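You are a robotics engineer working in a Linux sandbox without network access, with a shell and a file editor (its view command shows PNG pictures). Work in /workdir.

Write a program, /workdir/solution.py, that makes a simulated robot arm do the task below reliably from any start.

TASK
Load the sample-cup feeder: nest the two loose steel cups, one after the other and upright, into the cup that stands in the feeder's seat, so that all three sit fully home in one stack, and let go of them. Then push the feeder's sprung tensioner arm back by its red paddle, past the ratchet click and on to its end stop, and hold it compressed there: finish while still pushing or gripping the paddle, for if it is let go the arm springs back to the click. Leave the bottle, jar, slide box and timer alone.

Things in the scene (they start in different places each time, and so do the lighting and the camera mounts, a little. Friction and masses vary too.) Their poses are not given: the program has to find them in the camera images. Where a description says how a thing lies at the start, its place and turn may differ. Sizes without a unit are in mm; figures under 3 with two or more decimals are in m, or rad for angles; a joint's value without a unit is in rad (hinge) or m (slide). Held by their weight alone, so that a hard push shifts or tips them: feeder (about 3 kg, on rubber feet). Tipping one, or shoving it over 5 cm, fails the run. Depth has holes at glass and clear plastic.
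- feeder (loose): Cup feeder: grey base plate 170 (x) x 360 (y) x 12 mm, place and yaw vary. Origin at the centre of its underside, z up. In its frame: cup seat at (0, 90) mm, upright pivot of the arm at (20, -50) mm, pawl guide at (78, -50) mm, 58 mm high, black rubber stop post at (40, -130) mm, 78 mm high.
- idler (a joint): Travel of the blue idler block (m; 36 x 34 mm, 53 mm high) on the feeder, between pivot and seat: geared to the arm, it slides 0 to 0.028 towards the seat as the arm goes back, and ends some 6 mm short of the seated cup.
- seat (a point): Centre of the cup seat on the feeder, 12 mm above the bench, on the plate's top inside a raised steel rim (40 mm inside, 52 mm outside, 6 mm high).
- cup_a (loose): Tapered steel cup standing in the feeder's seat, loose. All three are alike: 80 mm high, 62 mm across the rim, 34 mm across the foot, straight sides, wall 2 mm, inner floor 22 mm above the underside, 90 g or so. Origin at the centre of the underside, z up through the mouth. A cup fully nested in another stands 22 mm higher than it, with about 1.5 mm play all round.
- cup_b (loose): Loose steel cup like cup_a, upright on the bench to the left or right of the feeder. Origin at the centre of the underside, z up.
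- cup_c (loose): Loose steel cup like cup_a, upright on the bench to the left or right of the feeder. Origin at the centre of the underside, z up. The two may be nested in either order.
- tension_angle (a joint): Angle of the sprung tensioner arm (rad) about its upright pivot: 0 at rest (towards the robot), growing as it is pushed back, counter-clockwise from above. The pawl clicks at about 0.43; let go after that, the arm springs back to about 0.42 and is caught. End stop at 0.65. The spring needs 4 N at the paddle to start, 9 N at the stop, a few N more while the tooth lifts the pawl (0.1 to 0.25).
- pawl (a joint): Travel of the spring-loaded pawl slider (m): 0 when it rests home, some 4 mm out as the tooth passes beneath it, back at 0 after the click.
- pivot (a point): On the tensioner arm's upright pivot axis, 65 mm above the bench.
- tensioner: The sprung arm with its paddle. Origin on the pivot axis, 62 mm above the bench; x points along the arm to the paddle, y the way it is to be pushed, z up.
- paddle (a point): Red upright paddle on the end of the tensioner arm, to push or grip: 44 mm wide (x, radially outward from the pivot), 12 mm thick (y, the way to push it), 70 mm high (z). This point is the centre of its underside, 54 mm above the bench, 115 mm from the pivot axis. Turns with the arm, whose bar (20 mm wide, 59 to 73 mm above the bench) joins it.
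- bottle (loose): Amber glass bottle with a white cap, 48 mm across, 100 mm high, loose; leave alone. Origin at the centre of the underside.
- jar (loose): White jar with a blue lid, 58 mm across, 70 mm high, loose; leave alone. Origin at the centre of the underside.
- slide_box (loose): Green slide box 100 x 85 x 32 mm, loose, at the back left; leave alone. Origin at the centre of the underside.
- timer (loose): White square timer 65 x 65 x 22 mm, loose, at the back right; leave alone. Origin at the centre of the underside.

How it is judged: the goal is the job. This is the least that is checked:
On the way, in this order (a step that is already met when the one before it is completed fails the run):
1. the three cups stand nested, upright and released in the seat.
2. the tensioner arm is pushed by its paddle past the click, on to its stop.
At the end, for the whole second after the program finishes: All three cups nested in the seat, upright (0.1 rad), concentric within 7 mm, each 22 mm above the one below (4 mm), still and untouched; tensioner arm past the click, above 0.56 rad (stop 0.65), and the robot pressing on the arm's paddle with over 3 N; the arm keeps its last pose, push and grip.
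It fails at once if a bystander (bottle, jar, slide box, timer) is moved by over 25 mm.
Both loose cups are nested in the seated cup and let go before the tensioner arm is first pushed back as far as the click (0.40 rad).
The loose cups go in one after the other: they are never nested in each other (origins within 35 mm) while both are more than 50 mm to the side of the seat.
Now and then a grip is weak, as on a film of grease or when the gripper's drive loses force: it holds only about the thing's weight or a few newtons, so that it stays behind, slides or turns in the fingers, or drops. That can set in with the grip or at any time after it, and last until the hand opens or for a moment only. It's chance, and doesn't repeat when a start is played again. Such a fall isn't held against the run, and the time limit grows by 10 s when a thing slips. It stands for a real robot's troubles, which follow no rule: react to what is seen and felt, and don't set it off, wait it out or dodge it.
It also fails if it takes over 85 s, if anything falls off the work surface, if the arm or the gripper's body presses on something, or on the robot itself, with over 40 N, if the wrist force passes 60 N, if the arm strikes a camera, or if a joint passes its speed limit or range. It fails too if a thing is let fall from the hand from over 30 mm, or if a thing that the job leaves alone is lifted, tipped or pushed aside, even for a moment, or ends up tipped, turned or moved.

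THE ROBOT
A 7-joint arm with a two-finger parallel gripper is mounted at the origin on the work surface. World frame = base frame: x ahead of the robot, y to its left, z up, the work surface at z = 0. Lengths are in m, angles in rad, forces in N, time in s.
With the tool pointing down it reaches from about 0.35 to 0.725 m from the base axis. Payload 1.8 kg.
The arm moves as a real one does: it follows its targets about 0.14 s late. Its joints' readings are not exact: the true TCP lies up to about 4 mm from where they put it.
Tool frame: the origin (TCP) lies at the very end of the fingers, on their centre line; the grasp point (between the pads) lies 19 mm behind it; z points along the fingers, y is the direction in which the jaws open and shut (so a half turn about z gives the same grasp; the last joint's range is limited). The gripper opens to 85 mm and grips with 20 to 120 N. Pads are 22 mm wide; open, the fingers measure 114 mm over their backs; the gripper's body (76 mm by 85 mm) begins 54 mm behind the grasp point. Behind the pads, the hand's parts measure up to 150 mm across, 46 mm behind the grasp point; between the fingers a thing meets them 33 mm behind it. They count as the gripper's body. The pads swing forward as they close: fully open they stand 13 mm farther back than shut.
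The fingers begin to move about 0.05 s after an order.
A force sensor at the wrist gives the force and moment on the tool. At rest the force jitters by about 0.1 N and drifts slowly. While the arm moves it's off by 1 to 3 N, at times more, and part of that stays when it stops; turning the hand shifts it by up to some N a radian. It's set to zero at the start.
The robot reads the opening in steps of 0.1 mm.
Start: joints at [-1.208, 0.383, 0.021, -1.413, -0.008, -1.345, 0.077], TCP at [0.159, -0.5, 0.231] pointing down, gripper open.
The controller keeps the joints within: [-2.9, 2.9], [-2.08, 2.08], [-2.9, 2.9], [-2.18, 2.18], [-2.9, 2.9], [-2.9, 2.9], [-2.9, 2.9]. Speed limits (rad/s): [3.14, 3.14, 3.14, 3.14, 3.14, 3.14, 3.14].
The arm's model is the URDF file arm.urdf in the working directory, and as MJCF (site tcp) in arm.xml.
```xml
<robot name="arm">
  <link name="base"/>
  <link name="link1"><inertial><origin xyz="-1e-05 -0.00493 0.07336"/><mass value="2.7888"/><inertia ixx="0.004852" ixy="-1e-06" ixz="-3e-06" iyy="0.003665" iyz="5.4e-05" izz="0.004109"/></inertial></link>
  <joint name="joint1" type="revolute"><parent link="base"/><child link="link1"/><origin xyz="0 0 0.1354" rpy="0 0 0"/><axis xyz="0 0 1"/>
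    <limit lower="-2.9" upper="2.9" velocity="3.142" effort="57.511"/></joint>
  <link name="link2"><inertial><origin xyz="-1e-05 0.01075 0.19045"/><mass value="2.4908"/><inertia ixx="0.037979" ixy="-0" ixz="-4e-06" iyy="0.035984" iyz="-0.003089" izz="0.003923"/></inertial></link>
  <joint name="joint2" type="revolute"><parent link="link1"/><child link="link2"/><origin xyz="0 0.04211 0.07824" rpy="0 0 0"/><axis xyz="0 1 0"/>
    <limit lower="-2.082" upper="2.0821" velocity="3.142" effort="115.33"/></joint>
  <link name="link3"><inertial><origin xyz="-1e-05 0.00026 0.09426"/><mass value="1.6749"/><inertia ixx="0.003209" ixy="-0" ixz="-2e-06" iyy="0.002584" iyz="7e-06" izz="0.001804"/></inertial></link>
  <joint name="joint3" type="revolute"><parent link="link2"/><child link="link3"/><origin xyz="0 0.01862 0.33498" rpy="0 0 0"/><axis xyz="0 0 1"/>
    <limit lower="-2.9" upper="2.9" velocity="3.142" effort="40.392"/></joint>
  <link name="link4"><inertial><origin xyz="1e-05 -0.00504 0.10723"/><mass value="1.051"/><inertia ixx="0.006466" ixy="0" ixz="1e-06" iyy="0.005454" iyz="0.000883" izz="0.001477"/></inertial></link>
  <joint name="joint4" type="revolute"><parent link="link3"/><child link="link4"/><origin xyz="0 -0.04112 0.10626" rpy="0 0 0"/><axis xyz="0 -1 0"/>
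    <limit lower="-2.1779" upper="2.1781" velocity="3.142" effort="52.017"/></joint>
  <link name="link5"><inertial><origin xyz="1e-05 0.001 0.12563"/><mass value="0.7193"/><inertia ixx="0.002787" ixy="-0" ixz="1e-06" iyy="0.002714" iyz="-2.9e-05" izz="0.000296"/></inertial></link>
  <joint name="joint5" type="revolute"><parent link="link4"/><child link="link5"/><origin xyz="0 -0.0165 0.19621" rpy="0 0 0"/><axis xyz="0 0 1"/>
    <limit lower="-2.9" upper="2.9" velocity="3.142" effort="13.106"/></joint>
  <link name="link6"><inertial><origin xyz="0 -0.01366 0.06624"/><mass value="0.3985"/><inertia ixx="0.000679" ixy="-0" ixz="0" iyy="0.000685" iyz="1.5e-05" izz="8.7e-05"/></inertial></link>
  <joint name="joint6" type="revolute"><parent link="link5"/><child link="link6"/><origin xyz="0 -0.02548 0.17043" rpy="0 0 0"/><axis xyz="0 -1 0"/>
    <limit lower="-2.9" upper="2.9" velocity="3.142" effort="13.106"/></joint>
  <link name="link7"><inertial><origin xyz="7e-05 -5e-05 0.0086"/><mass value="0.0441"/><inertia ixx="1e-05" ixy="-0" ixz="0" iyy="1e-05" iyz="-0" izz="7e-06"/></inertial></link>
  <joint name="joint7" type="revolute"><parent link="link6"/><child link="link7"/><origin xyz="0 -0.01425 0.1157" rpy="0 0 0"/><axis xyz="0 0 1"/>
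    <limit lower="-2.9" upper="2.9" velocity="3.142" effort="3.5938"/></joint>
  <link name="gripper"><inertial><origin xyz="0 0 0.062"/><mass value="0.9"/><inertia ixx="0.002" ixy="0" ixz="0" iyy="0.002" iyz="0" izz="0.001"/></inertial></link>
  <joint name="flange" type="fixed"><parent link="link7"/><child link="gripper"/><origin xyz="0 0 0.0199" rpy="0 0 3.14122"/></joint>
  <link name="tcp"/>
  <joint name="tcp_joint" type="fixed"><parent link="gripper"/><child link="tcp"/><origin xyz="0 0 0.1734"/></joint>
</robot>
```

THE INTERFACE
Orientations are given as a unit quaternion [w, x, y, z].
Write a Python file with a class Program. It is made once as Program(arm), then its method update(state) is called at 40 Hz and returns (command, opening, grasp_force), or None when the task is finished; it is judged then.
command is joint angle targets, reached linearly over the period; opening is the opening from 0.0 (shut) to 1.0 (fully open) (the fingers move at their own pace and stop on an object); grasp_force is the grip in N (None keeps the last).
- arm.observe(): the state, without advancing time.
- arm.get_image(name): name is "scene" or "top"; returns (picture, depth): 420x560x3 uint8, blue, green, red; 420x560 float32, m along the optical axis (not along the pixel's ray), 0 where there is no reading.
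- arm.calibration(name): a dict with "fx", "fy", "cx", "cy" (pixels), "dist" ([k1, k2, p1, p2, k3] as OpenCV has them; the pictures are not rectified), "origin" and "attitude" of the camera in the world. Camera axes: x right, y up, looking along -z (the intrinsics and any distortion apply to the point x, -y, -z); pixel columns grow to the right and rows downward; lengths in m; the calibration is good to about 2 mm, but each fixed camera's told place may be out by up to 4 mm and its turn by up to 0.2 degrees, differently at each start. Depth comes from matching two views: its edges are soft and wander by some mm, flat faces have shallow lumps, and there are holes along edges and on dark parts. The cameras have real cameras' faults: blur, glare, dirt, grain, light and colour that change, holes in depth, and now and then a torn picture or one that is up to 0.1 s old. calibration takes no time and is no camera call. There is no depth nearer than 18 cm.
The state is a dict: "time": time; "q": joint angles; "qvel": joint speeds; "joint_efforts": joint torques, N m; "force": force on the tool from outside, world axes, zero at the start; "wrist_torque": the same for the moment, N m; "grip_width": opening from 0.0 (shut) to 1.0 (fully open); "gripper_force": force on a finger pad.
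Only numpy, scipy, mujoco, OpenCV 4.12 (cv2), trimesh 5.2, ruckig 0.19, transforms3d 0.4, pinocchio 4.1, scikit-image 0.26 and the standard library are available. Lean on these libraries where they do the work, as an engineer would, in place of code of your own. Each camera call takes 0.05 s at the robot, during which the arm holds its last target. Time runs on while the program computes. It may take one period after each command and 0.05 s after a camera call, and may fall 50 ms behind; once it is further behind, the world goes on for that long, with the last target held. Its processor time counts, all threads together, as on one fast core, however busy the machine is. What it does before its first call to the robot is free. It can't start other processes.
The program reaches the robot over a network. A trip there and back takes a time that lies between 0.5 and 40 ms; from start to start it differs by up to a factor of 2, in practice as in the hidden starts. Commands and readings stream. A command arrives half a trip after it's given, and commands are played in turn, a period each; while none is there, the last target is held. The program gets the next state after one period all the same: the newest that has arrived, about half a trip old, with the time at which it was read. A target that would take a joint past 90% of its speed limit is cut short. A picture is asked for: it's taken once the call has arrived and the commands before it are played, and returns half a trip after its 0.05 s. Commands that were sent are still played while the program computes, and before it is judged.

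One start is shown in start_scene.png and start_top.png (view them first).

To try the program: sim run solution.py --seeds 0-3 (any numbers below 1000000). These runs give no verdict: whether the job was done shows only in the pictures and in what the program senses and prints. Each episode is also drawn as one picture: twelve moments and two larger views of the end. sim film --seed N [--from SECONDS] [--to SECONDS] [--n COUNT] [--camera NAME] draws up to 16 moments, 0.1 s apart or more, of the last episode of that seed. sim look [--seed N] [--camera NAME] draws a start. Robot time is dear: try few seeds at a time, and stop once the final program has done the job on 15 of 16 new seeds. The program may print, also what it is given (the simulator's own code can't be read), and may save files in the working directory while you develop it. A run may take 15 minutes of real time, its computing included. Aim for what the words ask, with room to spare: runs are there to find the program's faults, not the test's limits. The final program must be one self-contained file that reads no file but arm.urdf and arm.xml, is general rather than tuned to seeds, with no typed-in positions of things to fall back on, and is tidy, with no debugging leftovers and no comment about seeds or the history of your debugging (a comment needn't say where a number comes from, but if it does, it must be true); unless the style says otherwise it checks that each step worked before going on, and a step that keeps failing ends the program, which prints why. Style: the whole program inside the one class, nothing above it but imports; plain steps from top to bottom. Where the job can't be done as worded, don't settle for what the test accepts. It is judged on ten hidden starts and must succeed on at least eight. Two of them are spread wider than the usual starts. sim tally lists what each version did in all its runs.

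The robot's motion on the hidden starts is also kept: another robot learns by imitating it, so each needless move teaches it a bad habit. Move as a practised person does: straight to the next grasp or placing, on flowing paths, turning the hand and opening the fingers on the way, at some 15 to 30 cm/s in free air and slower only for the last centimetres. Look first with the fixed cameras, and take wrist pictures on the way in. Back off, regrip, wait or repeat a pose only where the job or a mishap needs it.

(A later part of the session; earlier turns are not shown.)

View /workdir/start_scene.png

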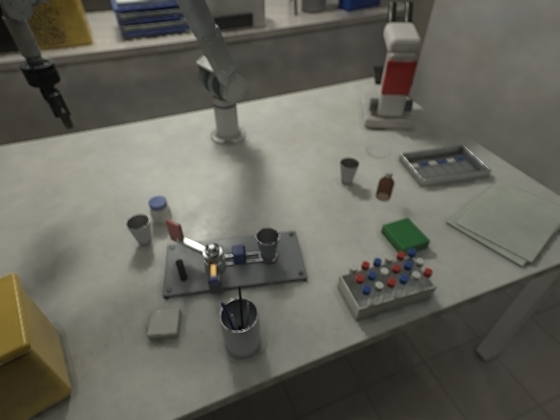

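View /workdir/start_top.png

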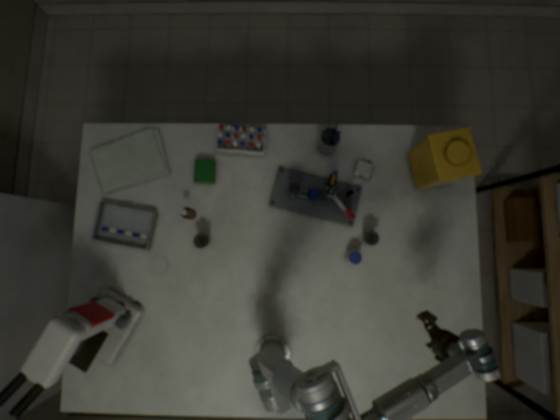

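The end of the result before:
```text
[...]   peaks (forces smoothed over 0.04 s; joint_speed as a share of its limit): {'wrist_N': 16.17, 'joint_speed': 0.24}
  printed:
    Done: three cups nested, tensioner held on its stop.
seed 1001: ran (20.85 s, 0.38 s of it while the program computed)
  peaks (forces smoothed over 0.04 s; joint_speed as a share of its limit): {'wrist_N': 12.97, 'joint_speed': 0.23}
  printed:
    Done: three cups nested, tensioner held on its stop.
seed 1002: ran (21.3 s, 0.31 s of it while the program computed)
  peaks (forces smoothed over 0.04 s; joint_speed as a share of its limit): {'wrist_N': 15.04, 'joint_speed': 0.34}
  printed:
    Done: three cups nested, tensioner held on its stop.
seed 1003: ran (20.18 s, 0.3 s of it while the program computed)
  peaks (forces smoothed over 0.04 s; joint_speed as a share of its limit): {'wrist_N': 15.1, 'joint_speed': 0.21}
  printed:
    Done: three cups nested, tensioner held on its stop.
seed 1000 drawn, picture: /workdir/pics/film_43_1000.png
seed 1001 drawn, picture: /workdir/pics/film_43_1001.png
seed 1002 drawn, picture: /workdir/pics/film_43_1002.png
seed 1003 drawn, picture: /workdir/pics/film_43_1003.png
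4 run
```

View /workdir/pics/film_43_1000.png

View /workdir/pics/film_43_1001.png

View /workdir/pics/film_43_1002.png

View /workdir/pics/film_43_1003.png

```bash
cd /workdir && cat solution.py
```

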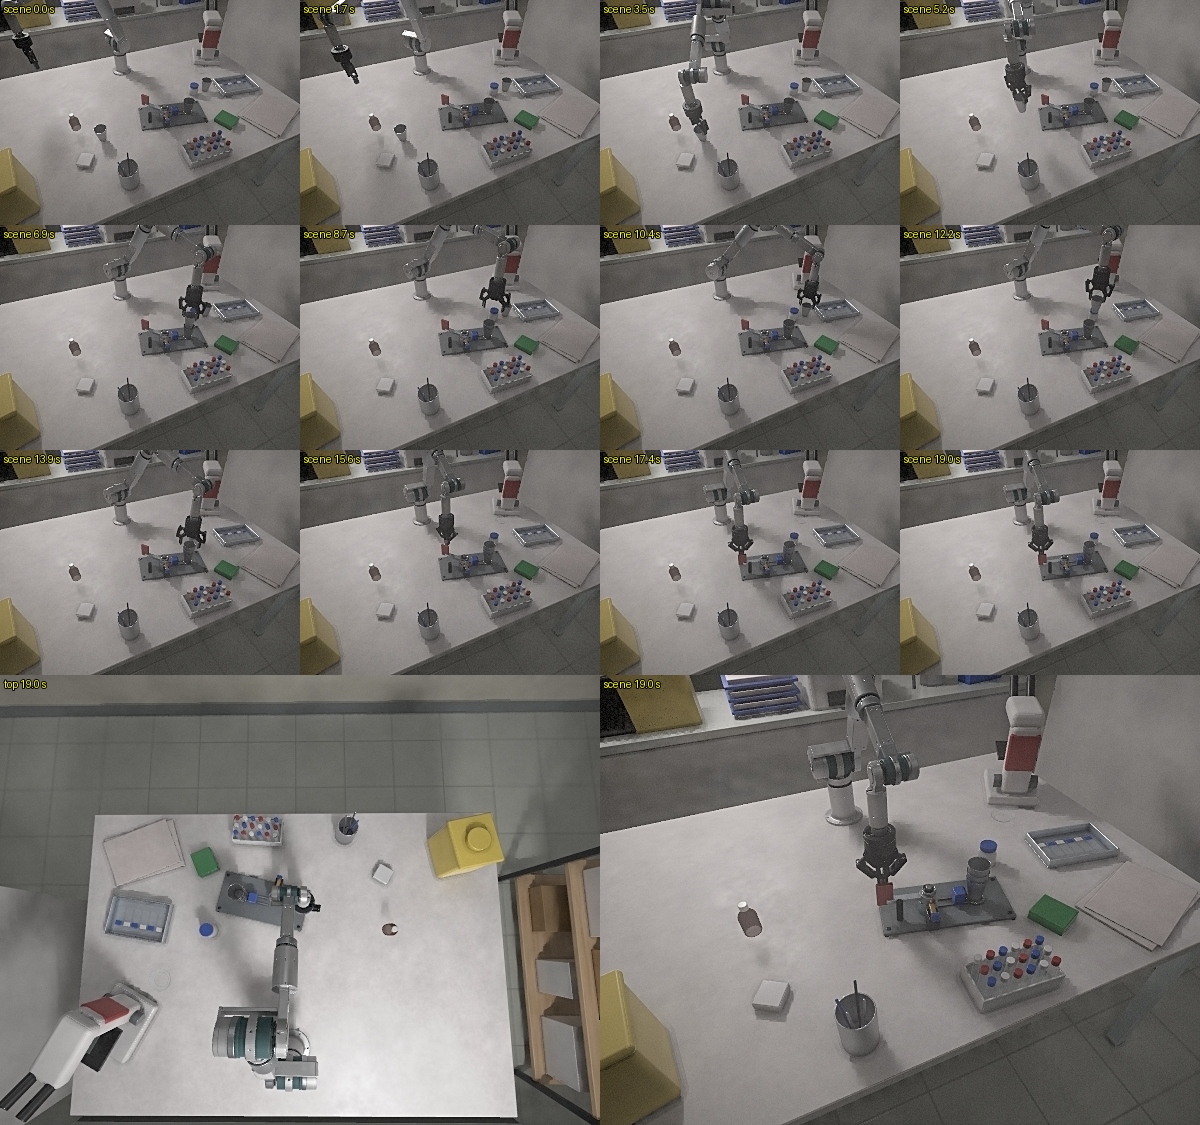

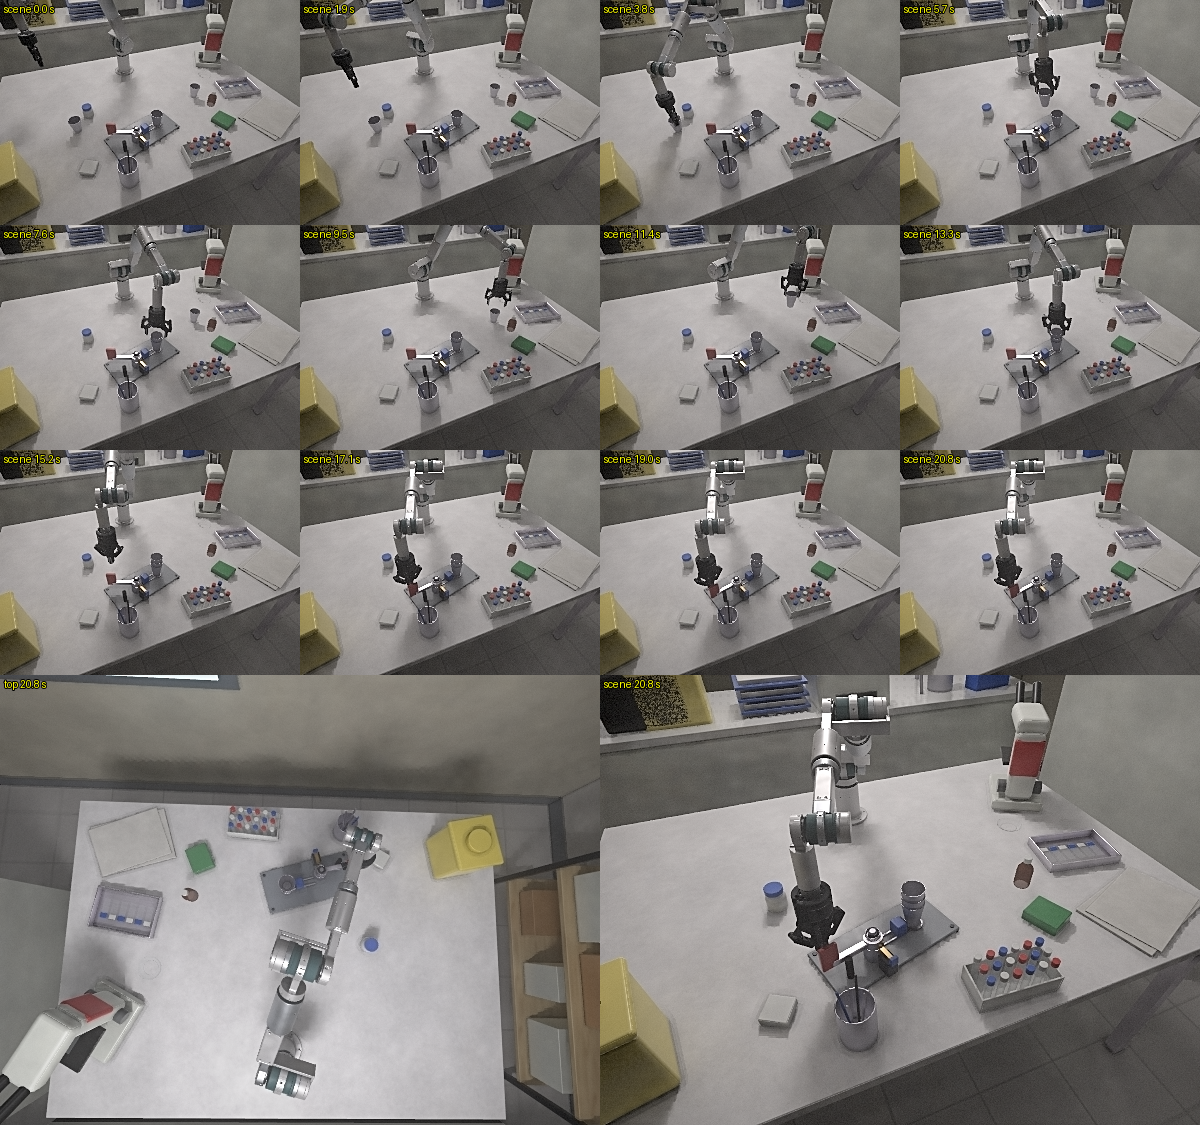

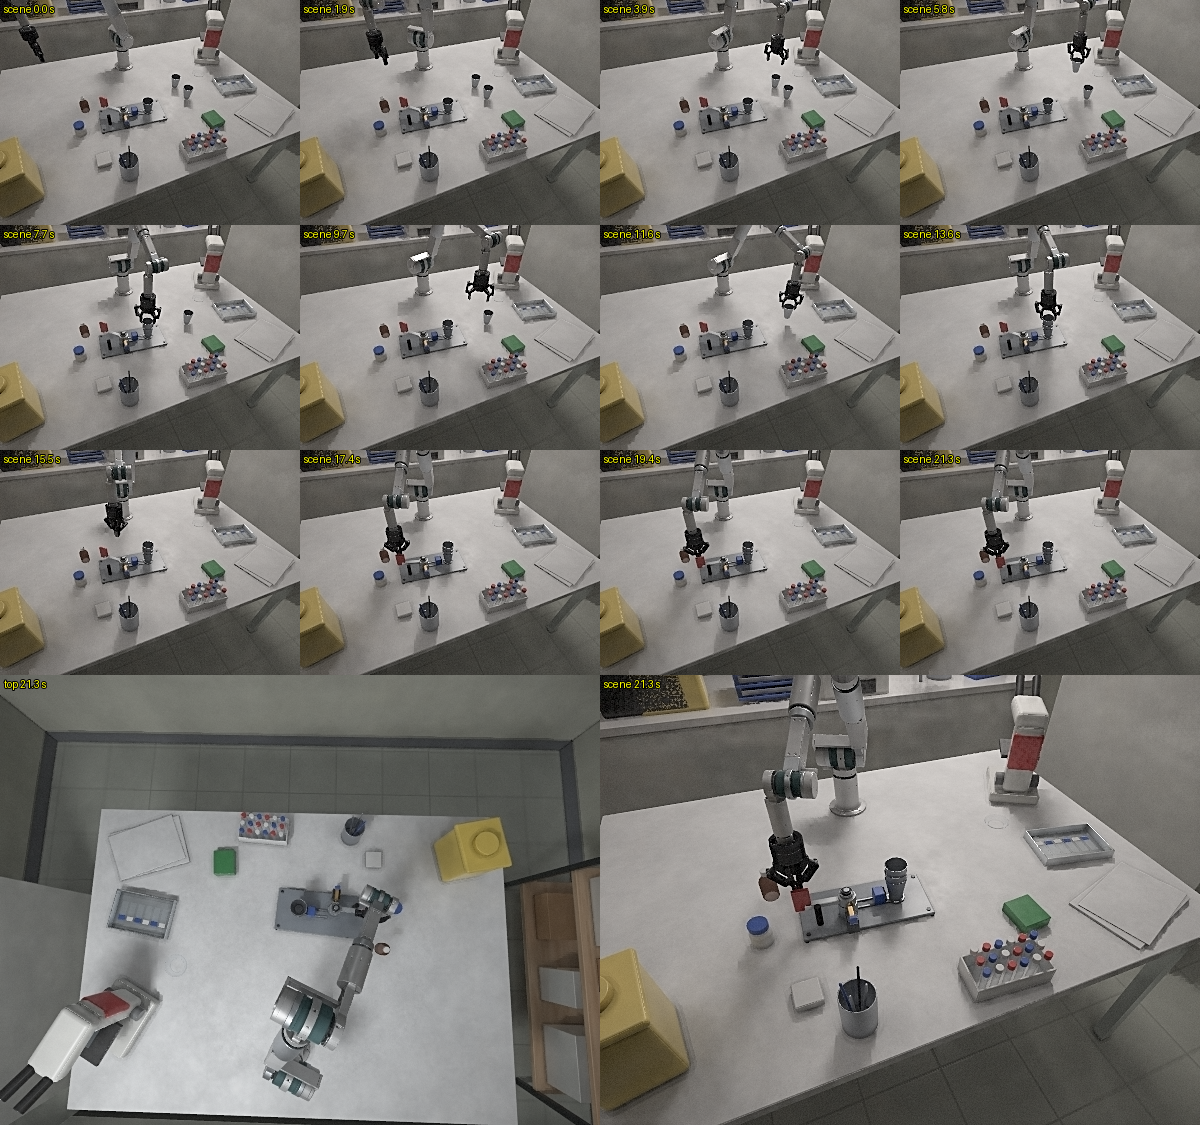

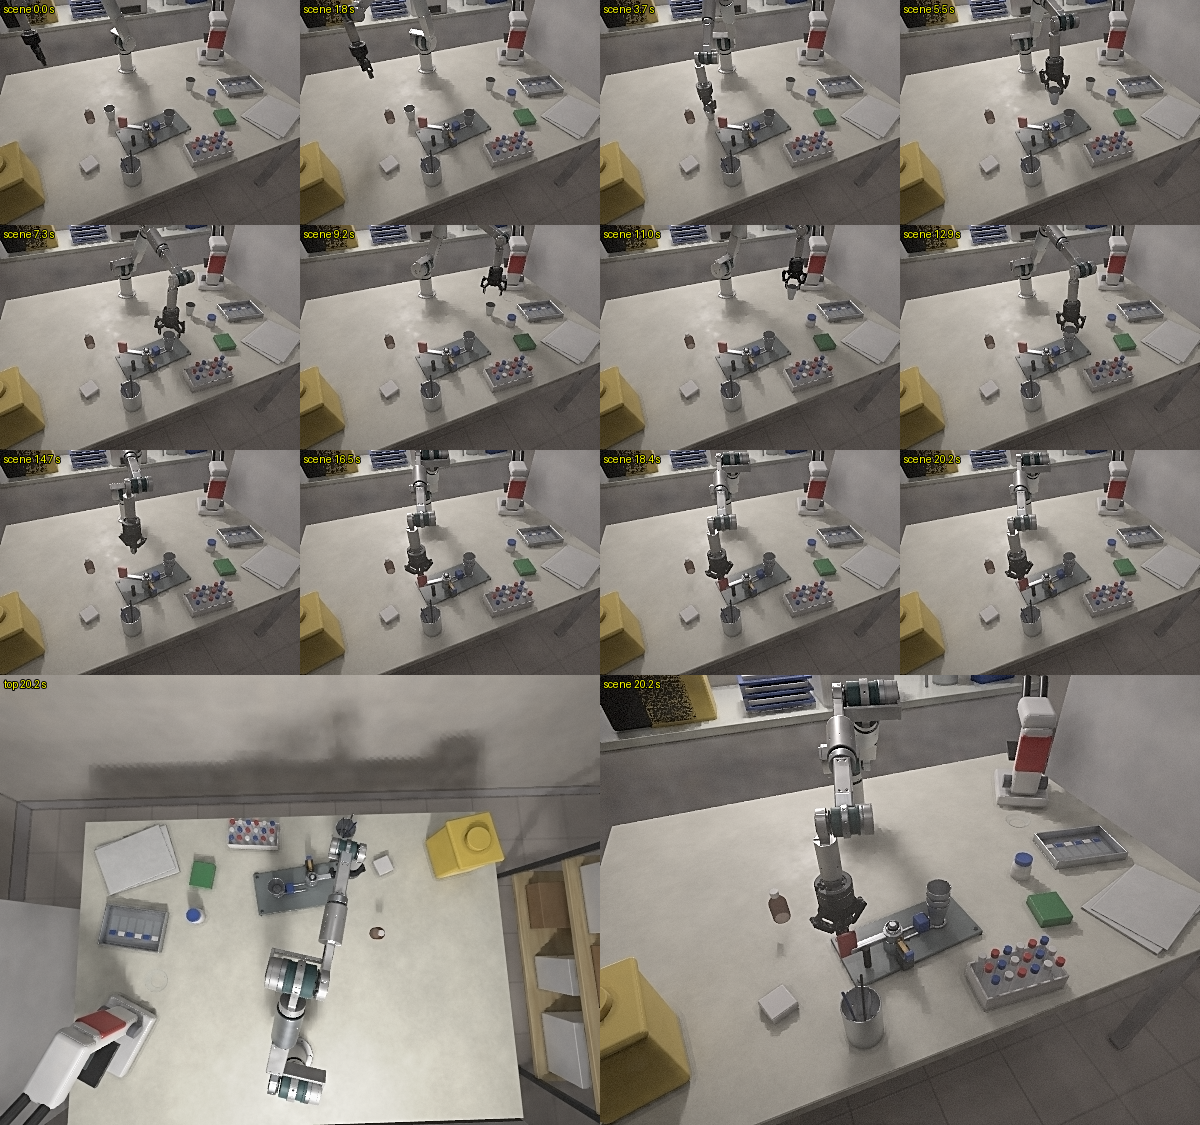

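```text
from collections import deque
from itertools import product

import cv2
import mujoco
import numpy as np
import trimesh
from scipy import ndimage
from scipy.interpolate import make_interp_spline
from scipy.spatial.transform import Rotation, Slerp


class Program:
    """Nests the two loose cups in the feeder's seated cup, then holds the tensioner on its stop.

    Things are found by fitting their known shapes to the depth pictures of the fixed cameras.
    The steps are generators: each yield hands one command to the robot.
    A cup's pose is the pair (foot, axis), with UP itself as the axis of one that stands on the
    bench; the hand's pose is (pos, rot). Units are m, rad, N and s.
    """

    class Mishap(Exception):
        """A step did not work, but can be tried again."""

    class GiveUp(Exception):
        """The job cannot be finished."""

    PERIOD = 0.025
    UP = np.array([0.0, 0.0, 1.0])
    MAX_MISHAPS = 8

    # Cups.
    CUP_HEIGHT = 0.080
    CUP_RADIUS = 0.031
    NEST_STEP = 0.022
    CUP_PROFILE = [(0, 0), (0.017, 0), (0.031, 0.08), (0.029, 0.08), (0.019, 0.022), (0, 0.022)]

    # Feeder, in its own frame.
    SEAT = np.array([0.0, 0.090, 0.012])
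    PIVOT = np.array([0.020, -0.050, 0.0])
    ARM_TRAVEL = 0.65
    ARM_REST = -np.pi / 2 - ARM_TRAVEL
    PADDLE_RADIUS = 0.115
    PUSH_HEIGHT = 0.100
    PUSH_OFFSET = 0.017  # half a paddle thickness plus half a pad width
    PUSH_LEVER = 0.16  # from the wrist sensor to where the fingers meet the paddle

    # Hand. The grip is shallow so that the fingertips clear the rim of the cup below.
    STROKE = 0.085
    GRIP_FORCE = 40.0
    GRIP_DEPTH = 0.022
    THROAT_DEPTH = 0.048  # how far a thing may reach in between the fingers
    HAND_BOXES = [  # centre along the tool axis and half sizes, fingers open
        (-0.028, (0.013, 0.057, 0.022)),
        (-0.075, (0.020, 0.075, 0.025)),
        (-0.210, (0.040, 0.045, 0.137)),
    ]

    # Motion.
    FAST, MEDIUM, SLOW, CREEP = 0.28, 0.12, 0.05, 0.005
    TURN_RATE = 1.4
    SWING_SPEED = 0.22  # of the wrist about the fingertips, when the hand leans
    BLEND_TIME = 0.55
    BRAKING = 1.3
    TRAVEL_HEIGHT = 0.180  # the empty hand clears the paddle and the full stack
    CARRY_HEIGHT = 0.210  # so does the foot of a held cup, the stack being two high at most
    REACH = (0.37, 0.725)  # from the base axis, with the hand pointing down
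    WRIST_TO_TCP = 0.309
    BASE_CLEARANCE = 0.34
    TURNS = np.radians(np.arange(-180, 180, 10))

    # Height map of the bench.
    MAP_CORNER = np.array([0.10, -0.70])
    MAP_SHAPE = (160, 280)
    MAP_CELL = 0.005
    GOOD_FIT = 0.28  # largest share of a thing's pixels that may disagree with its shape

    def __init__(self, arm):
        self.robot = mujoco.MjModel.from_xml_path("arm.xml")
        self.robot_data = mujoco.MjData(self.robot)
        self.world = self.build_world()
        self.world_data = mujoco.MjData(self.world)
        self.arm = arm
        self.cameras = {name: self.build_camera(name) for name in ("top", "scene")}
        self.state = arm.observe()
        self.forces = deque(maxlen=40)
        self.q = np.array(self.state["q"])
        self.pos, self.rot = self.lookout = self.tool_pose(self.q)
        self.opening = 1.0
        self.map_places = self.MAP_CORNER + (np.moveaxis(np.indices(self.MAP_SHAPE), 0, 2) + 0.5) * self.MAP_CELL
        self.bystanders = np.zeros(self.MAP_SHAPE, bool)
        self.stacked = 1  # cups that are home in the seat
        self.loose = []  # poses of the cups still to be fetched
        self.steps = self.job()

    def update(self, state):
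        self.state = state
        self.forces.append(np.array(state["force"]))
        try:
            next(self.steps)
        except StopIteration:
            return None
        except (self.GiveUp, self.Mishap) as reason:
            print(f"Stopped at {state['time']:.1f} s: {reason}.")
            return None
        return self.q.copy(), self.opening, self.GRIP_FORCE

    # ---------------------------------------------------------------- the job

    def job(self):
        """Nest the cups one by one, then push the paddle; after a mishap, look again and go on from there."""
        self.survey()
        for _ in range(self.MAX_MISHAPS):
            try:
                while self.stacked < 3:
                    if not self.loose:
                        yield from self.take_stock()
                    yield from self.pick()
                    yield from self.nest()
                    yield from self.release()
                    yield from self.straighten_hand()
                yield from self.tension()
                print("Done: three cups nested, tensioner held on its stop.")
                return
            except self.Mishap as mishap:
                print(f"Mishap at {self.state['time']:.1f} s: {mishap}.")
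                yield from self.take_stock()
                if self.stacked == 3:
                    yield from self.straighten_hand()
        raise self.GiveUp("too many mishaps")

    def survey(self):
        """Find the feeder and the two loose cups, and note what else stands on the bench."""
        for _ in range(3):
            views = self.look(("top", "scene"), 4, level=True)
            self.heights = self.height_map(views)
            if not self.find_feeder(views):
                continue
            seated = self.sight_cup(views, 0, self.seat)
            standing, _ = self.sort_lumps(views)
            loose = sorted(standing, key=len, reverse=True)[:2]
            if seated and len(loose) == 2:
                break
        else:
            raise self.GiveUp("the feeder, its cup and two loose cups were not found")
        seated, *loose = self.align_cameras([seated, *loose])
        self.put_feeder(self.feeder + np.r_[(seated - self.seat)[:2] / 2, 0])
        self.loose = [(foot, self.UP) for foot in loose]
        self.bystanders = ndimage.binary_dilation(self.heights > 0.025, iterations=2)
        for foot in (seated, *loose):
            self.bystanders &= self.distance_from((foot, self.UP)) > 0.06

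    def next_grip(self):
        """Take from the list the cup that makes the round shortest and can be gripped; return it and the pose."""
        self.loose.sort(key=lambda cup: np.linalg.norm(cup[0] - self.pos) - np.linalg.norm(cup[0] - self.seat))
        for index, cup in enumerate(self.loose):
            pose = self.gripping_pose(cup)
            if pose:
                return self.loose.pop(index), pose
        raise self.GiveUp("a cup lies where the hand cannot grip it")

    def pick(self):
        """Grip the next cup across its rim."""
        self.last_cup, (pos, rot) = self.next_grip()
        foot, axis = self.last_cup
        in_place = np.linalg.norm((pos - self.pos)[:2]) < 0.008 and self.turn_to(rot) < 0.4
        legs = self.hop(pos, rot, self.pos[2] if in_place else self.TRAVEL_HEIGHT)
        self.opening = 1.0
        yield from self.glide(legs + self.descent(pos, rot, legs[-1][0][2], [(0.03, self.FAST), (0, self.MEDIUM)]))
        self.opening = 0.0
        yield from self.wait(0.6, until=lambda: self.width() < 0.064)
        yield from self.wait(0.075)
        if self.grip_weak() or not 0.045 < self.width() < 0.070:
            raise self.Mishap("no firm grip on the cup")
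        self.held = rot.inv().apply([foot - pos, axis])  # the cup's pose in the hand
        self.held_width, self.held_known = self.width(), axis is self.UP
        self.heights[self.distance_from(self.last_cup) < 0.048] = 0.0

    def nest(self):
        """Carry the cup to the stack and lower it home, looking at it first if it may have shifted."""
        lift_off, height = self.pos, self.CARRY_HEIGHT

        def weak_at_lift_off():
            return self.grip_weak() and np.linalg.norm(self.pos - lift_off) < 0.04

        def needs_look():
            away = self.pos - pos
            return self.cup_may_have_shifted() and away[2] > 0.075 and np.linalg.norm(away[:2]) < 0.04

        def nearly_home():
            away = self.felt_pos() - pos
            return away[2] < 0.02 and np.linalg.norm(away[:2]) < 0.015

        def landed():
            return nearly_home() and self.force_change()[2] > 3.0

        for _ in range(6):
            pos, rot = self.nesting_pose()
            height = max(height, pos[2] + 0.09)
            legs, tests = self.hop(pos, rot, height), [self.cup_lost, weak_at_lift_off]
            if self.held_known:
                legs += self.descent(pos, rot, height, [(0.065, 0.18), (0.012, self.MEDIUM), (-0.001, self.SLOW)])
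                tests += [needs_look, landed]
            try:
                reason, bumped = (yield from self.glide(legs, until=tests)), False
            except self.Mishap:
                reason, bumped = None, True
            if reason is weak_at_lift_off:
                yield from self.set_down(lift_off)
                raise self.Mishap("the grip went weak at lift-off")
            if self.cup_lost():
                raise self.Mishap("the cup slipped out of the fingers")
            if nearly_home():
                return
            if bumped:
                self.held_known = False
            else:
                yield from self.inspect_held_cup()
                height = 0.0
        raise self.GiveUp("the cup will not go into the stack")

    def set_down(self, pos):
        """Put a weakly held cup back where it was taken, unless it has stayed behind."""
        yield from self.wait(0.1, until=self.cup_lost)
        if not self.cup_lost():
            yield from self.glide([(pos, self.rot, self.MEDIUM)],
                                  until=(self.cup_lost, lambda: self.force_change()[2] > 4.0))

    def release(self):
        """Stop pressing, let go, and check while the fingers open that the cup sits fully home."""
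        yield self.aim(np.r_[self.pos[:2], max(self.pos[2], self.felt_pos()[2] - 0.003)], self.rot)
        self.opening = 1.0
        yield from self.wait(0.15)
        if not self.stack_is(self.stacked + 1, self.look(("scene",), 2)):
            raise self.Mishap("the cup is not seen to sit fully home")
        self.stacked += 1
        yield from self.wait(0.5, until=self.hand_open)

    def straighten_hand(self):
        """If a fallen cup has left the hand leaning or wound up, lift it and bring it back to normal."""
        over, bearing = np.r_[self.pos[:2], self.CARRY_HEIGHT], np.arctan2(self.pos[1], self.pos[0])
        if self.rot.apply(self.UP)[2] > -np.cos(0.4):
            options = [(over, self.hand_down(bearing + turn), abs(turn)) for turn in self.TURNS]
            pose = self.choose_pose(options, (self.seat, self.UP), self.CARRY_HEIGHT)
            if not pose:
                raise self.GiveUp("the hand cannot be straightened")
            yield from self.glide(self.hop(*pose, self.CARRY_HEIGHT))
        if abs(self.q[6]) > 1.8:
            yield from self.glide([(over, Rotation.from_euler("z", share * self.q[6]) * self.rot, self.FAST)
                                   for share in (0, 0.5, 1)])

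    def tension(self):
        """Sweep the paddle round with the edge of the shut fingers until the end stop is felt.

        The feeder slides at little more than the spring's force, so the stop is met at a creep.
        The angles are those commanded: under load the hand trails them by some 0.05 rad.
        """
        start, slow, creep, end = -0.17, 0.54, 0.645, 0.78
        legs = self.hop(*self.push_pose(start), self.TRAVEL_HEIGHT) + [(*self.push_pose(start), 0.18)]
        legs += self.sweep(start, slow, 0.07) + self.sweep(slow, creep, 0.025) + self.sweep(creep, end, self.CREEP)
        if not self.can_follow(legs):
            raise self.GiveUp("the paddle is out of reach")
        spring = deque(maxlen=12)

        def at_stop():
            spring.append(self.paddle_push())
            return self.arm_angle(self.felt_pos()) > 0.565 and spring[-1] > np.median(spring) + 0.7

        while True:
            stopped = yield from self.glide(legs, until=(at_stop,), bump=20.0, shut_above=self.TRAVEL_HEIGHT - 0.015)
            yield from self.wait(0.3)
            if self.paddle_push() < 6.0:
                yield from self.glide(self.sweep(self.arm_angle(self.pos), start, self.MEDIUM), bump=30.0)
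                raise self.Mishap("the fingers are not pressing the paddle")
            if not stopped:
                raise self.GiveUp("the paddle is held back, but its end stop was not felt")
            if self.paddle_push() > np.median(spring) + 0.5:
                return
            legs = self.sweep(self.arm_angle(self.pos), end, self.CREEP)

    def take_stock(self):
        """After a mishap: open the hand, count the stack and find the loose cups once they lie still."""
        self.opening = 1.0
        yield from self.wait(0.6, until=self.hand_open)
        if self.cup_stayed_behind():
            return
        if self.pos[2] < self.TRAVEL_HEIGHT - 0.001:
            yield from self.glide([(np.r_[self.pos[:2], self.TRAVEL_HEIGHT], self.rot, self.FAST)], bump=40.0)
            yield from self.wait(0.15)
        before = []
        for _ in range(10):
            views = self.look(("top", "scene"), 3, ceiling=0.16)
            self.heights = self.height_map(views)
            askew = self.recount_stack(views)
            self.loose = [] if askew is None else askew + self.find_stray_cups(views, 3 - self.stacked - len(askew))
            fallen = [foot for foot, axis in self.loose if axis[2] < 0.9]
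            if askew is None or len(self.loose) < 3 - self.stacked:
                if np.linalg.norm(self.pos - self.lookout[0]) > 0.01:
                    yield from self.glide(self.hop(*self.lookout, self.lookout[0][2]))
            elif all(any(np.linalg.norm(foot - old) < 0.006 for old in before) for foot in fallen):
                self.loose = askew or self.loose
                return
            before = fallen
            yield
        raise self.GiveUp("the stack has been upset" if askew is None else "a cup cannot be found at rest")

    # ---------------------------------------------------------------- choosing poses

    def hand_down(self, yaw, place=None):
        """The hand pointing down; for a place too near or too far for that, leaning just enough to reach it."""
        rot = Rotation.from_euler("xz", [np.pi, yaw])
        if place is None:
            return rot
        radius = np.linalg.norm(place[:2])
        lean = (np.clip(radius, *self.REACH) - radius) / self.WRIST_TO_TCP
        return Rotation.from_rotvec(lean * np.cross(self.UP, place) / radius) * rot

    def turn_to(self, rot):
        return (rot * self.rot.inv()).magnitude()

    def stack_foot(self, index):
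        return self.seat + index * self.NEST_STEP * self.UP

    def gripping_pose(self, cup):
        """The hand pose for gripping the rim: from above if the cup stands, at a slant to it if it has fallen."""
        foot, axis = cup
        rim, tilt = foot + self.CUP_HEIGHT * axis, np.arccos(axis[2])
< truncated lines 328-571 >
...ong = self.fit({name: depth}, 1 + index, lambda xy: self.put_cup(index, [*xy, foot[2]]), foot[:2],
                                 [0.002] * 2, foot + self.CUP_HEIGHT / 2 * self.UP, [0.045, 0.045, 0.04])
            if wrong < self.GOOD_FIT:
                sightings[name] = foot = np.r_[xy, foot[2]]
        return sightings

    def sort_lumps(self, views):
        """Sightings of each cup that stands on the bench, and the places of the lumps that are something else."""
        standing, unexplained = [], []
        for spot in self.lumps():
            sightings = self.sight_cup(views, 2, np.r_[spot, 0])
            if not sightings:
                unexplained.append(spot)
            elif all(np.linalg.norm(self.mean_place(sightings) - self.mean_place(cup)) > 0.03 for cup in standing):
                standing.append(sightings)
        return standing, unexplained

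    def mean_place(self, sightings):
        return np.mean(list(sightings.values()), axis=0)

    def align_cameras(self, cups):
        """Shift each camera halfway towards the other, judged by their sightings; return the cups' places."""
        gaps = [cup["top"] - cup["scene"] for cup in cups if len(cup) == 2] or [np.zeros(3)]
        shifts = {"top": -np.median(gaps, axis=0) / 2, "scene": np.median(gaps, axis=0) / 2}
        for name, shift in shifts.items():
            self.cameras[name]["origin"] += shift
        return [np.mean([foot + shifts[name] for name, foot in cup.items()], axis=0) for cup in cups]

    def find_stray_cups(self, views, count):
        """Up to count cups away from the seat, standing or fallen."""
        standing, unexplained = self.sort_lumps(views)
        cups = [(self.mean_place(sightings), self.UP) for sightings in standing]
        axes = [self.UP, *Rotation.from_euler("yz", [[1.4, yaw] for yaw in self.TURNS[::6]]).apply(self.UP)]
        fits = [self.fit_cup(views, [(np.r_[spot, 0.03 + 0.025 * axis[2]] - 0.045 * axis, axis) for axis in axes])
                for spot in unexplained if len(cups) < count]
        for cup, wrong in sorted(fits, key=lambda result: result[1]):
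            middles = [foot + self.CUP_HEIGHT / 2 * axis for foot, axis in (cup, (self.seat, self.UP), *cups)]
            if wrong < self.GOOD_FIT and all(np.linalg.norm((middles[0] - m)[:2]) > 0.035 for m in middles[1:]):
                cups.append(cup)
        return cups[:count]

    def recount_stack(self, views):
        """Update the count of cups that are home. Returns a list of any cup stuck on top, or None if in doubt."""
        for count in range(self.stacked, min(self.stacked + 1, 3) + 1):
            if self.stack_is(count, views):
                self.stacked = count
                return []
        if self.stacked == 3:
            return None
        self.put_stack(self.stacked)
        home = self.stack_foot(self.stacked)
        (foot, axis), wrong = self.fit_cup(views, [(home + lift * self.UP, self.UP) for lift in (0.015, 0.04)])
        stuck = wrong < self.GOOD_FIT and foot[2] > home[2] + 0.005 and np.linalg.norm((foot - home)[:2]) < 0.03
        return [(foot, axis)] if stuck else None

    def stack_is(self, count, views):
        """Whether the stack's top cup is the count-th one and sits home."""
        self.put_stack(count)
        home = self.stack_foot(count - 1)
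        foot, wrong = self.fit(views, count, lambda foot: self.put_cup(count - 1, foot), home, [0.002] * 3,
                               home + 0.05 * self.UP, [0.04, 0.04, 0.04])
        return wrong < self.GOOD_FIT and abs(foot - home)[2] < 0.008 and np.linalg.norm(foot - home) < 0.014

    def cup_stayed_behind(self):
        """Whether the cup last gripped still stands under the hand; if so it is listed as loose again."""
        old_foot, axis = self.last_cup
        if axis is not self.UP or np.linalg.norm((self.pos - old_foot)[:2]) > 0.03:
            return False
        self.put_stack(self.stacked)
        foot = self.sight_cup(self.look(("scene",), 2), 2, old_foot).get("scene")
        if foot is not None:
            self.loose.append((old_foot if np.linalg.norm(foot - old_foot) < 0.01 else foot, self.UP))
        return foot is not None

    def inspect_held_cup(self):
        """Measure how the cup leans and sits sideways in the fingers; how low it hangs is left to feel."""
        yield from self.wait(0.2, until=self.cup_lost)
        if self.cup_lost():
            raise self.Mishap("the cup slipped out of the fingers")
        views = self.look(("scene",), 3)
        self.put_stack(self.stacked)
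        pos, rot = self.tool_pose(self.state["q"])
        foot, axis = rot.apply(self.held)
        rim = pos + foot + self.CUP_HEIGHT * axis
        swings = Rotation.from_rotvec(np.outer([0, -0.5, 0.5], rot.apply([0, 1, 0]))).apply(axis)
        starts = [(rim - self.CUP_HEIGHT * swung, swung) for swung in swings]
        (foot, axis), wrong = self.fit_cup(views, starts, lengthwise=False)
        if wrong < self.GOOD_FIT:
            self.held = rot.inv().apply([foot - pos, axis])
        self.held_width, self.held_known = self.width(), True

    # ---------------------------------------------------------------- shapes and fitting

    def build_world(self):
        """Shapes of the bench and of four movable things: the feeder (0) and the cups (1 to 3)."""
        cup = trimesh.creation.revolve(self.CUP_PROFILE, sections=16)
        cup_body = '<body mocap="true"><geom type="mesh" mesh="cup"/></body>'
        return mujoco.MjModel.from_xml_string(f"""
        <mujoco>
          <compiler angle="radian"/>
          <default><geom type="box"/></default>
          <asset><mesh name="cup" vertex="{' '.join(map(str, cup.vertices.ravel()))}"
                                  face="{' '.join(map(str, cup.faces.ravel()))}"/></asset>
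          <worldbody>
            <geom name="bench" type="plane" size="0 0 1"/>
            <body name="feeder" mocap="true">
              <geom name="plate" pos="0 0 .006" size=".085 .18 .006"/>
              <geom name="idler" pos="0 .015 .0265" size=".018 .017 .0265"/>
              <geom name="pawl" pos=".08 -.05 .033" size=".028 .013 .033"/>
              <geom name="post" type="cylinder" pos=".04 -.13 .039" size=".009 .039"/>
              <geom name="hub" type="cylinder" pos=".02 -.05 .044" size=".026 .044"/>
              <frame pos=".02 -.05 0" euler="0 0 {self.ARM_REST}">
                <geom name="bar" pos=".05 0 .066" size=".05 .01 .007"/>
                <geom name="paddle" pos=".115 0 .089" size=".022 .006 .035"/>
              </frame>
            </body>
            {3 * cup_body}
          </worldbody>
        </mujoco>""")

    def on_feeder(self, point):
        return np.r_[self.feeder[:2], 0] + Rotation.from_euler("z", self.feeder[2]).apply(point)

    def put_feeder(self, pose):
        self.feeder = np.array(pose, float)
        self.seat = self.on_feeder(self.SEAT)
        self.world_data.mocap_pos[0] = [pose[0], pose[1], 0]
        self.world_data.mocap_quat[0] = Rotation.from_euler("z", pose[2]).as_quat(scalar_first=True)
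        self.put_stack(self.stacked)

    def put_stack(self, count):
        """Show this many cups in the seat and hide the others under the bench."""
        for index in range(3):
            self.put_cup(index, self.stack_foot(index) if index < count else -self.UP)

    def put_cup(self, index, foot, axis=UP):
        self.world_data.mocap_pos[1 + index] = foot
        mujoco.mju_quatZ2Vec(self.world_data.mocap_quat[1 + index], axis)

    def cast(self, origin, rays):
        """Where the rays meet the shapes, in ray lengths, and which movable thing each meets."""
        count = rays.size // 3
        hit, reach = np.zeros(count, np.int32), np.zeros(count)
        mujoco.mj_kinematics(self.world, self.world_data)
        mujoco.mj_multiRay(self.world, self.world_data, origin, rays.ravel(), None, True, -1,
                           hit, reach, None, count, 100.0)
        thing = self.world.body_mocapid[self.world.geom_bodyid[hit]]
        return reach.reshape(rays.shape[:-1]), thing.reshape(rays.shape[:-1])

    def model_heights(self, places):
        """Heights of the shapes at the given (x, y) places, seen from far above."""
        eye = np.r_[self.feeder[:2], 10.0]
        rays = np.insert(places, 2, 0.0, axis=-1) - eye
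        return eye[2] * (1 - self.cast(eye, rays)[0])

    def fit_cup(self, views, starts, lengthwise=True):
        """Fit a free cup's place and lean: coarsely from each starting pose, then finely from the best."""
        steps = np.array([0.002, 0.002, 0.002 if lengthwise else 0.0, 0.06, 0.06])

        def refine(cup, stride):
            foot, axis = cup
            frame = Rotation.align_vectors(axis, self.UP)[0]
            middle = foot + self.CUP_HEIGHT / 2 * axis

            def pose(numbers):
                leaning = (frame * Rotation.from_rotvec([*numbers[3:], 0])).apply(self.UP)
                return middle + frame.apply(numbers[:3]) - self.CUP_HEIGHT / 2 * leaning, leaning

            numbers, wrong = self.fit(views, 3, lambda numbers: self.put_cup(2, *pose(numbers)), np.zeros(5),
                                      stride * steps, middle, [0.05] * 3, stride)
            return pose(numbers), wrong

        best, _ = min((refine(start, 2) for start in starts), key=lambda result: result[1])
        return refine(best, 1)

    def fit(self, views, thing, place, guess, steps, centre, half_size, stride=1):
        """Adjust the numbers given to place() until the thing's predicted depth matches the views.

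        Only the picture of the given box is used, blurred as the cameras blur it. Ray casts change
        in jumps, so the slopes are taken over the given steps and each correction is lengthened
        to make up for their noise. Returns the numbers and the share of the thing's pixels that
        still disagree.
        """
        corners = centre + half_size * np.array(list(product((-1, 1), repeat=3)))
        patches = []
        for name, depth in views.items():
            camera = self.cameras[name]
            local = (corners - camera["origin"]) @ camera["axes"]
            pixels = cv2.projectPoints(local, np.zeros(3), np.zeros(3), camera["matrix"], camera["dist"])[0]
            low = np.clip(pixels.min(axis=(0, 1)), 0, [550, 410]).astype(int)
            high = np.maximum(pixels.max(axis=(0, 1)), low + 8).astype(int)
            window = np.s_[low[1]:high[1] + 1:stride, low[0]:high[0] + 1:stride]
            patches.append((camera["origin"], camera["rays"][window] @ camera["axes"].T, depth[window]))

        def compare(numbers):
            place(numbers)
            parts = []
            for origin, rays, seen in patches:
                reach, hit = self.cast(origin, rays)
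                reach, cover = (cv2.GaussianBlur(p, (0, 0), 1.3 / stride) for p in (reach, 1.0 * (hit == thing)))
                parts.append(np.array([reach - seen, cover])[:, np.isfinite(seen)])
            return np.hstack(parts)

        numbers = np.array(guess, float)
        for _ in range(8):
            miss, cover = compare(numbers)
            slopes = np.array([compare(numbers + nudge)[0] - miss for nudge in np.diag(steps)]).T
            weight = (cover > 0.02) / np.sqrt(1 + (miss / 0.015) ** 2)
            change = np.linalg.lstsq(slopes * weight[:, None], -miss * weight, rcond=None)[0]
            numbers += 1.4 * np.clip(change, -4, 4) * steps
            if abs(change).max() < 0.15:
                break
        miss, cover = compare(numbers)
        inner = miss[cover > 0.9]
        return numbers, np.mean(abs(inner) > 0.015) if len(inner) * stride ** 2 > 70 else 1.0

    # ---------------------------------------------------------------- cameras

    def build_camera(self, name):
        cal = self.arm.calibration(name)
        matrix = np.array([[cal["fx"], 0, cal["cx"]], [0, cal["fy"], cal["cy"]], [0, 0, 1]])
        pixels = np.dstack(np.meshgrid(np.arange(560.0), np.arange(420.0))).reshape(-1, 1, 2)
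        flat = cv2.undistortPoints(pixels, matrix, np.array(cal["dist"])).reshape(420, 560, 2)
        return {"matrix": matrix, "dist": np.array(cal["dist"]), "origin": np.array(cal["origin"]),
                "rays": np.dstack([flat, np.ones((420, 560))]), "scale": 1.0,
                "axes": Rotation.from_quat(cal["attitude"], scalar_first=True).as_matrix() * [1, -1, -1]}

    def look(self, names, frames, level=False, ceiling=None):
        """Mean depth of a few frames per camera; NaN for no reading and for what is above the ceiling."""
        views = {}
        for name in names:
            camera = self.cameras[name]
            depths = np.array([self.arm.get_image(name)[1] for _ in range(frames)])
            count = np.count_nonzero(depths, axis=0)
            depth = depths.sum(axis=0) / np.where(count > 0, count, np.nan)
            if level:
                self.level_camera(camera, depth)
            depth *= camera["scale"]
            if ceiling:
                depth[ndimage.binary_dilation(self.cloud(camera, depth)[..., 2] > ceiling, iterations=4)] = np.nan
            views[name] = depth
        return views

    def cloud(self, camera, depth):
        return camera["origin"] + (camera["rays"] * depth[..., None]) @ camera["axes"].T

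    def level_camera(self, camera, depth):
        """Correct the camera's tilt and depth scale so that the bench comes out at z = 0."""
        x, y, z = self.cloud(camera, depth)[::3, ::3].reshape(-1, 3).T
        bench = (abs(z) < 0.025) & (abs(x - 0.5) < 0.35) & (abs(y) < 0.5)
        terms = np.c_[x - camera["origin"][0], y - camera["origin"][1], np.ones(len(z))][bench]
        z, keep = z[bench], slice(None)
        for _ in range(6):
            plane = np.linalg.lstsq(terms[keep], z[keep], rcond=None)[0]
            miss = z - terms @ plane
            keep = abs(miss) < 2.2 * miss[keep].std()
        camera["axes"] = Rotation.from_rotvec([-plane[1], plane[0], 0]).as_matrix() @ camera["axes"]
        camera["scale"] = camera["origin"][2] / (camera["origin"][2] - plane[2])

    def height_map(self, views):
        """Heights from the top camera, filled in from the scene camera where that has no reading."""
        edges = cv2.morphologyEx(np.nan_to_num(views["scene"]), cv2.MORPH_GRADIENT, np.ones((3, 3))) > 0.022
        heights = np.zeros(self.MAP_SHAPE)
        for name, depth in (("scene", np.where(edges, np.nan, views["scene"])), ("top", views["top"])):
            points = self.cloud(self.cameras[name], depth).reshape(-1, 3)
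            points = points[abs(points[:, 2] - 0.06) < 0.09]
            cells = np.floor((points[:, :2] - self.MAP_CORNER) / self.MAP_CELL).astype(int)
            inside = ((cells >= 0) & (cells < self.MAP_SHAPE)).all(axis=1)
            heights[tuple(cells[inside].T)] = 0.0
            np.maximum.at(heights, tuple(cells[inside].T), points[inside, 2])
        return heights
```

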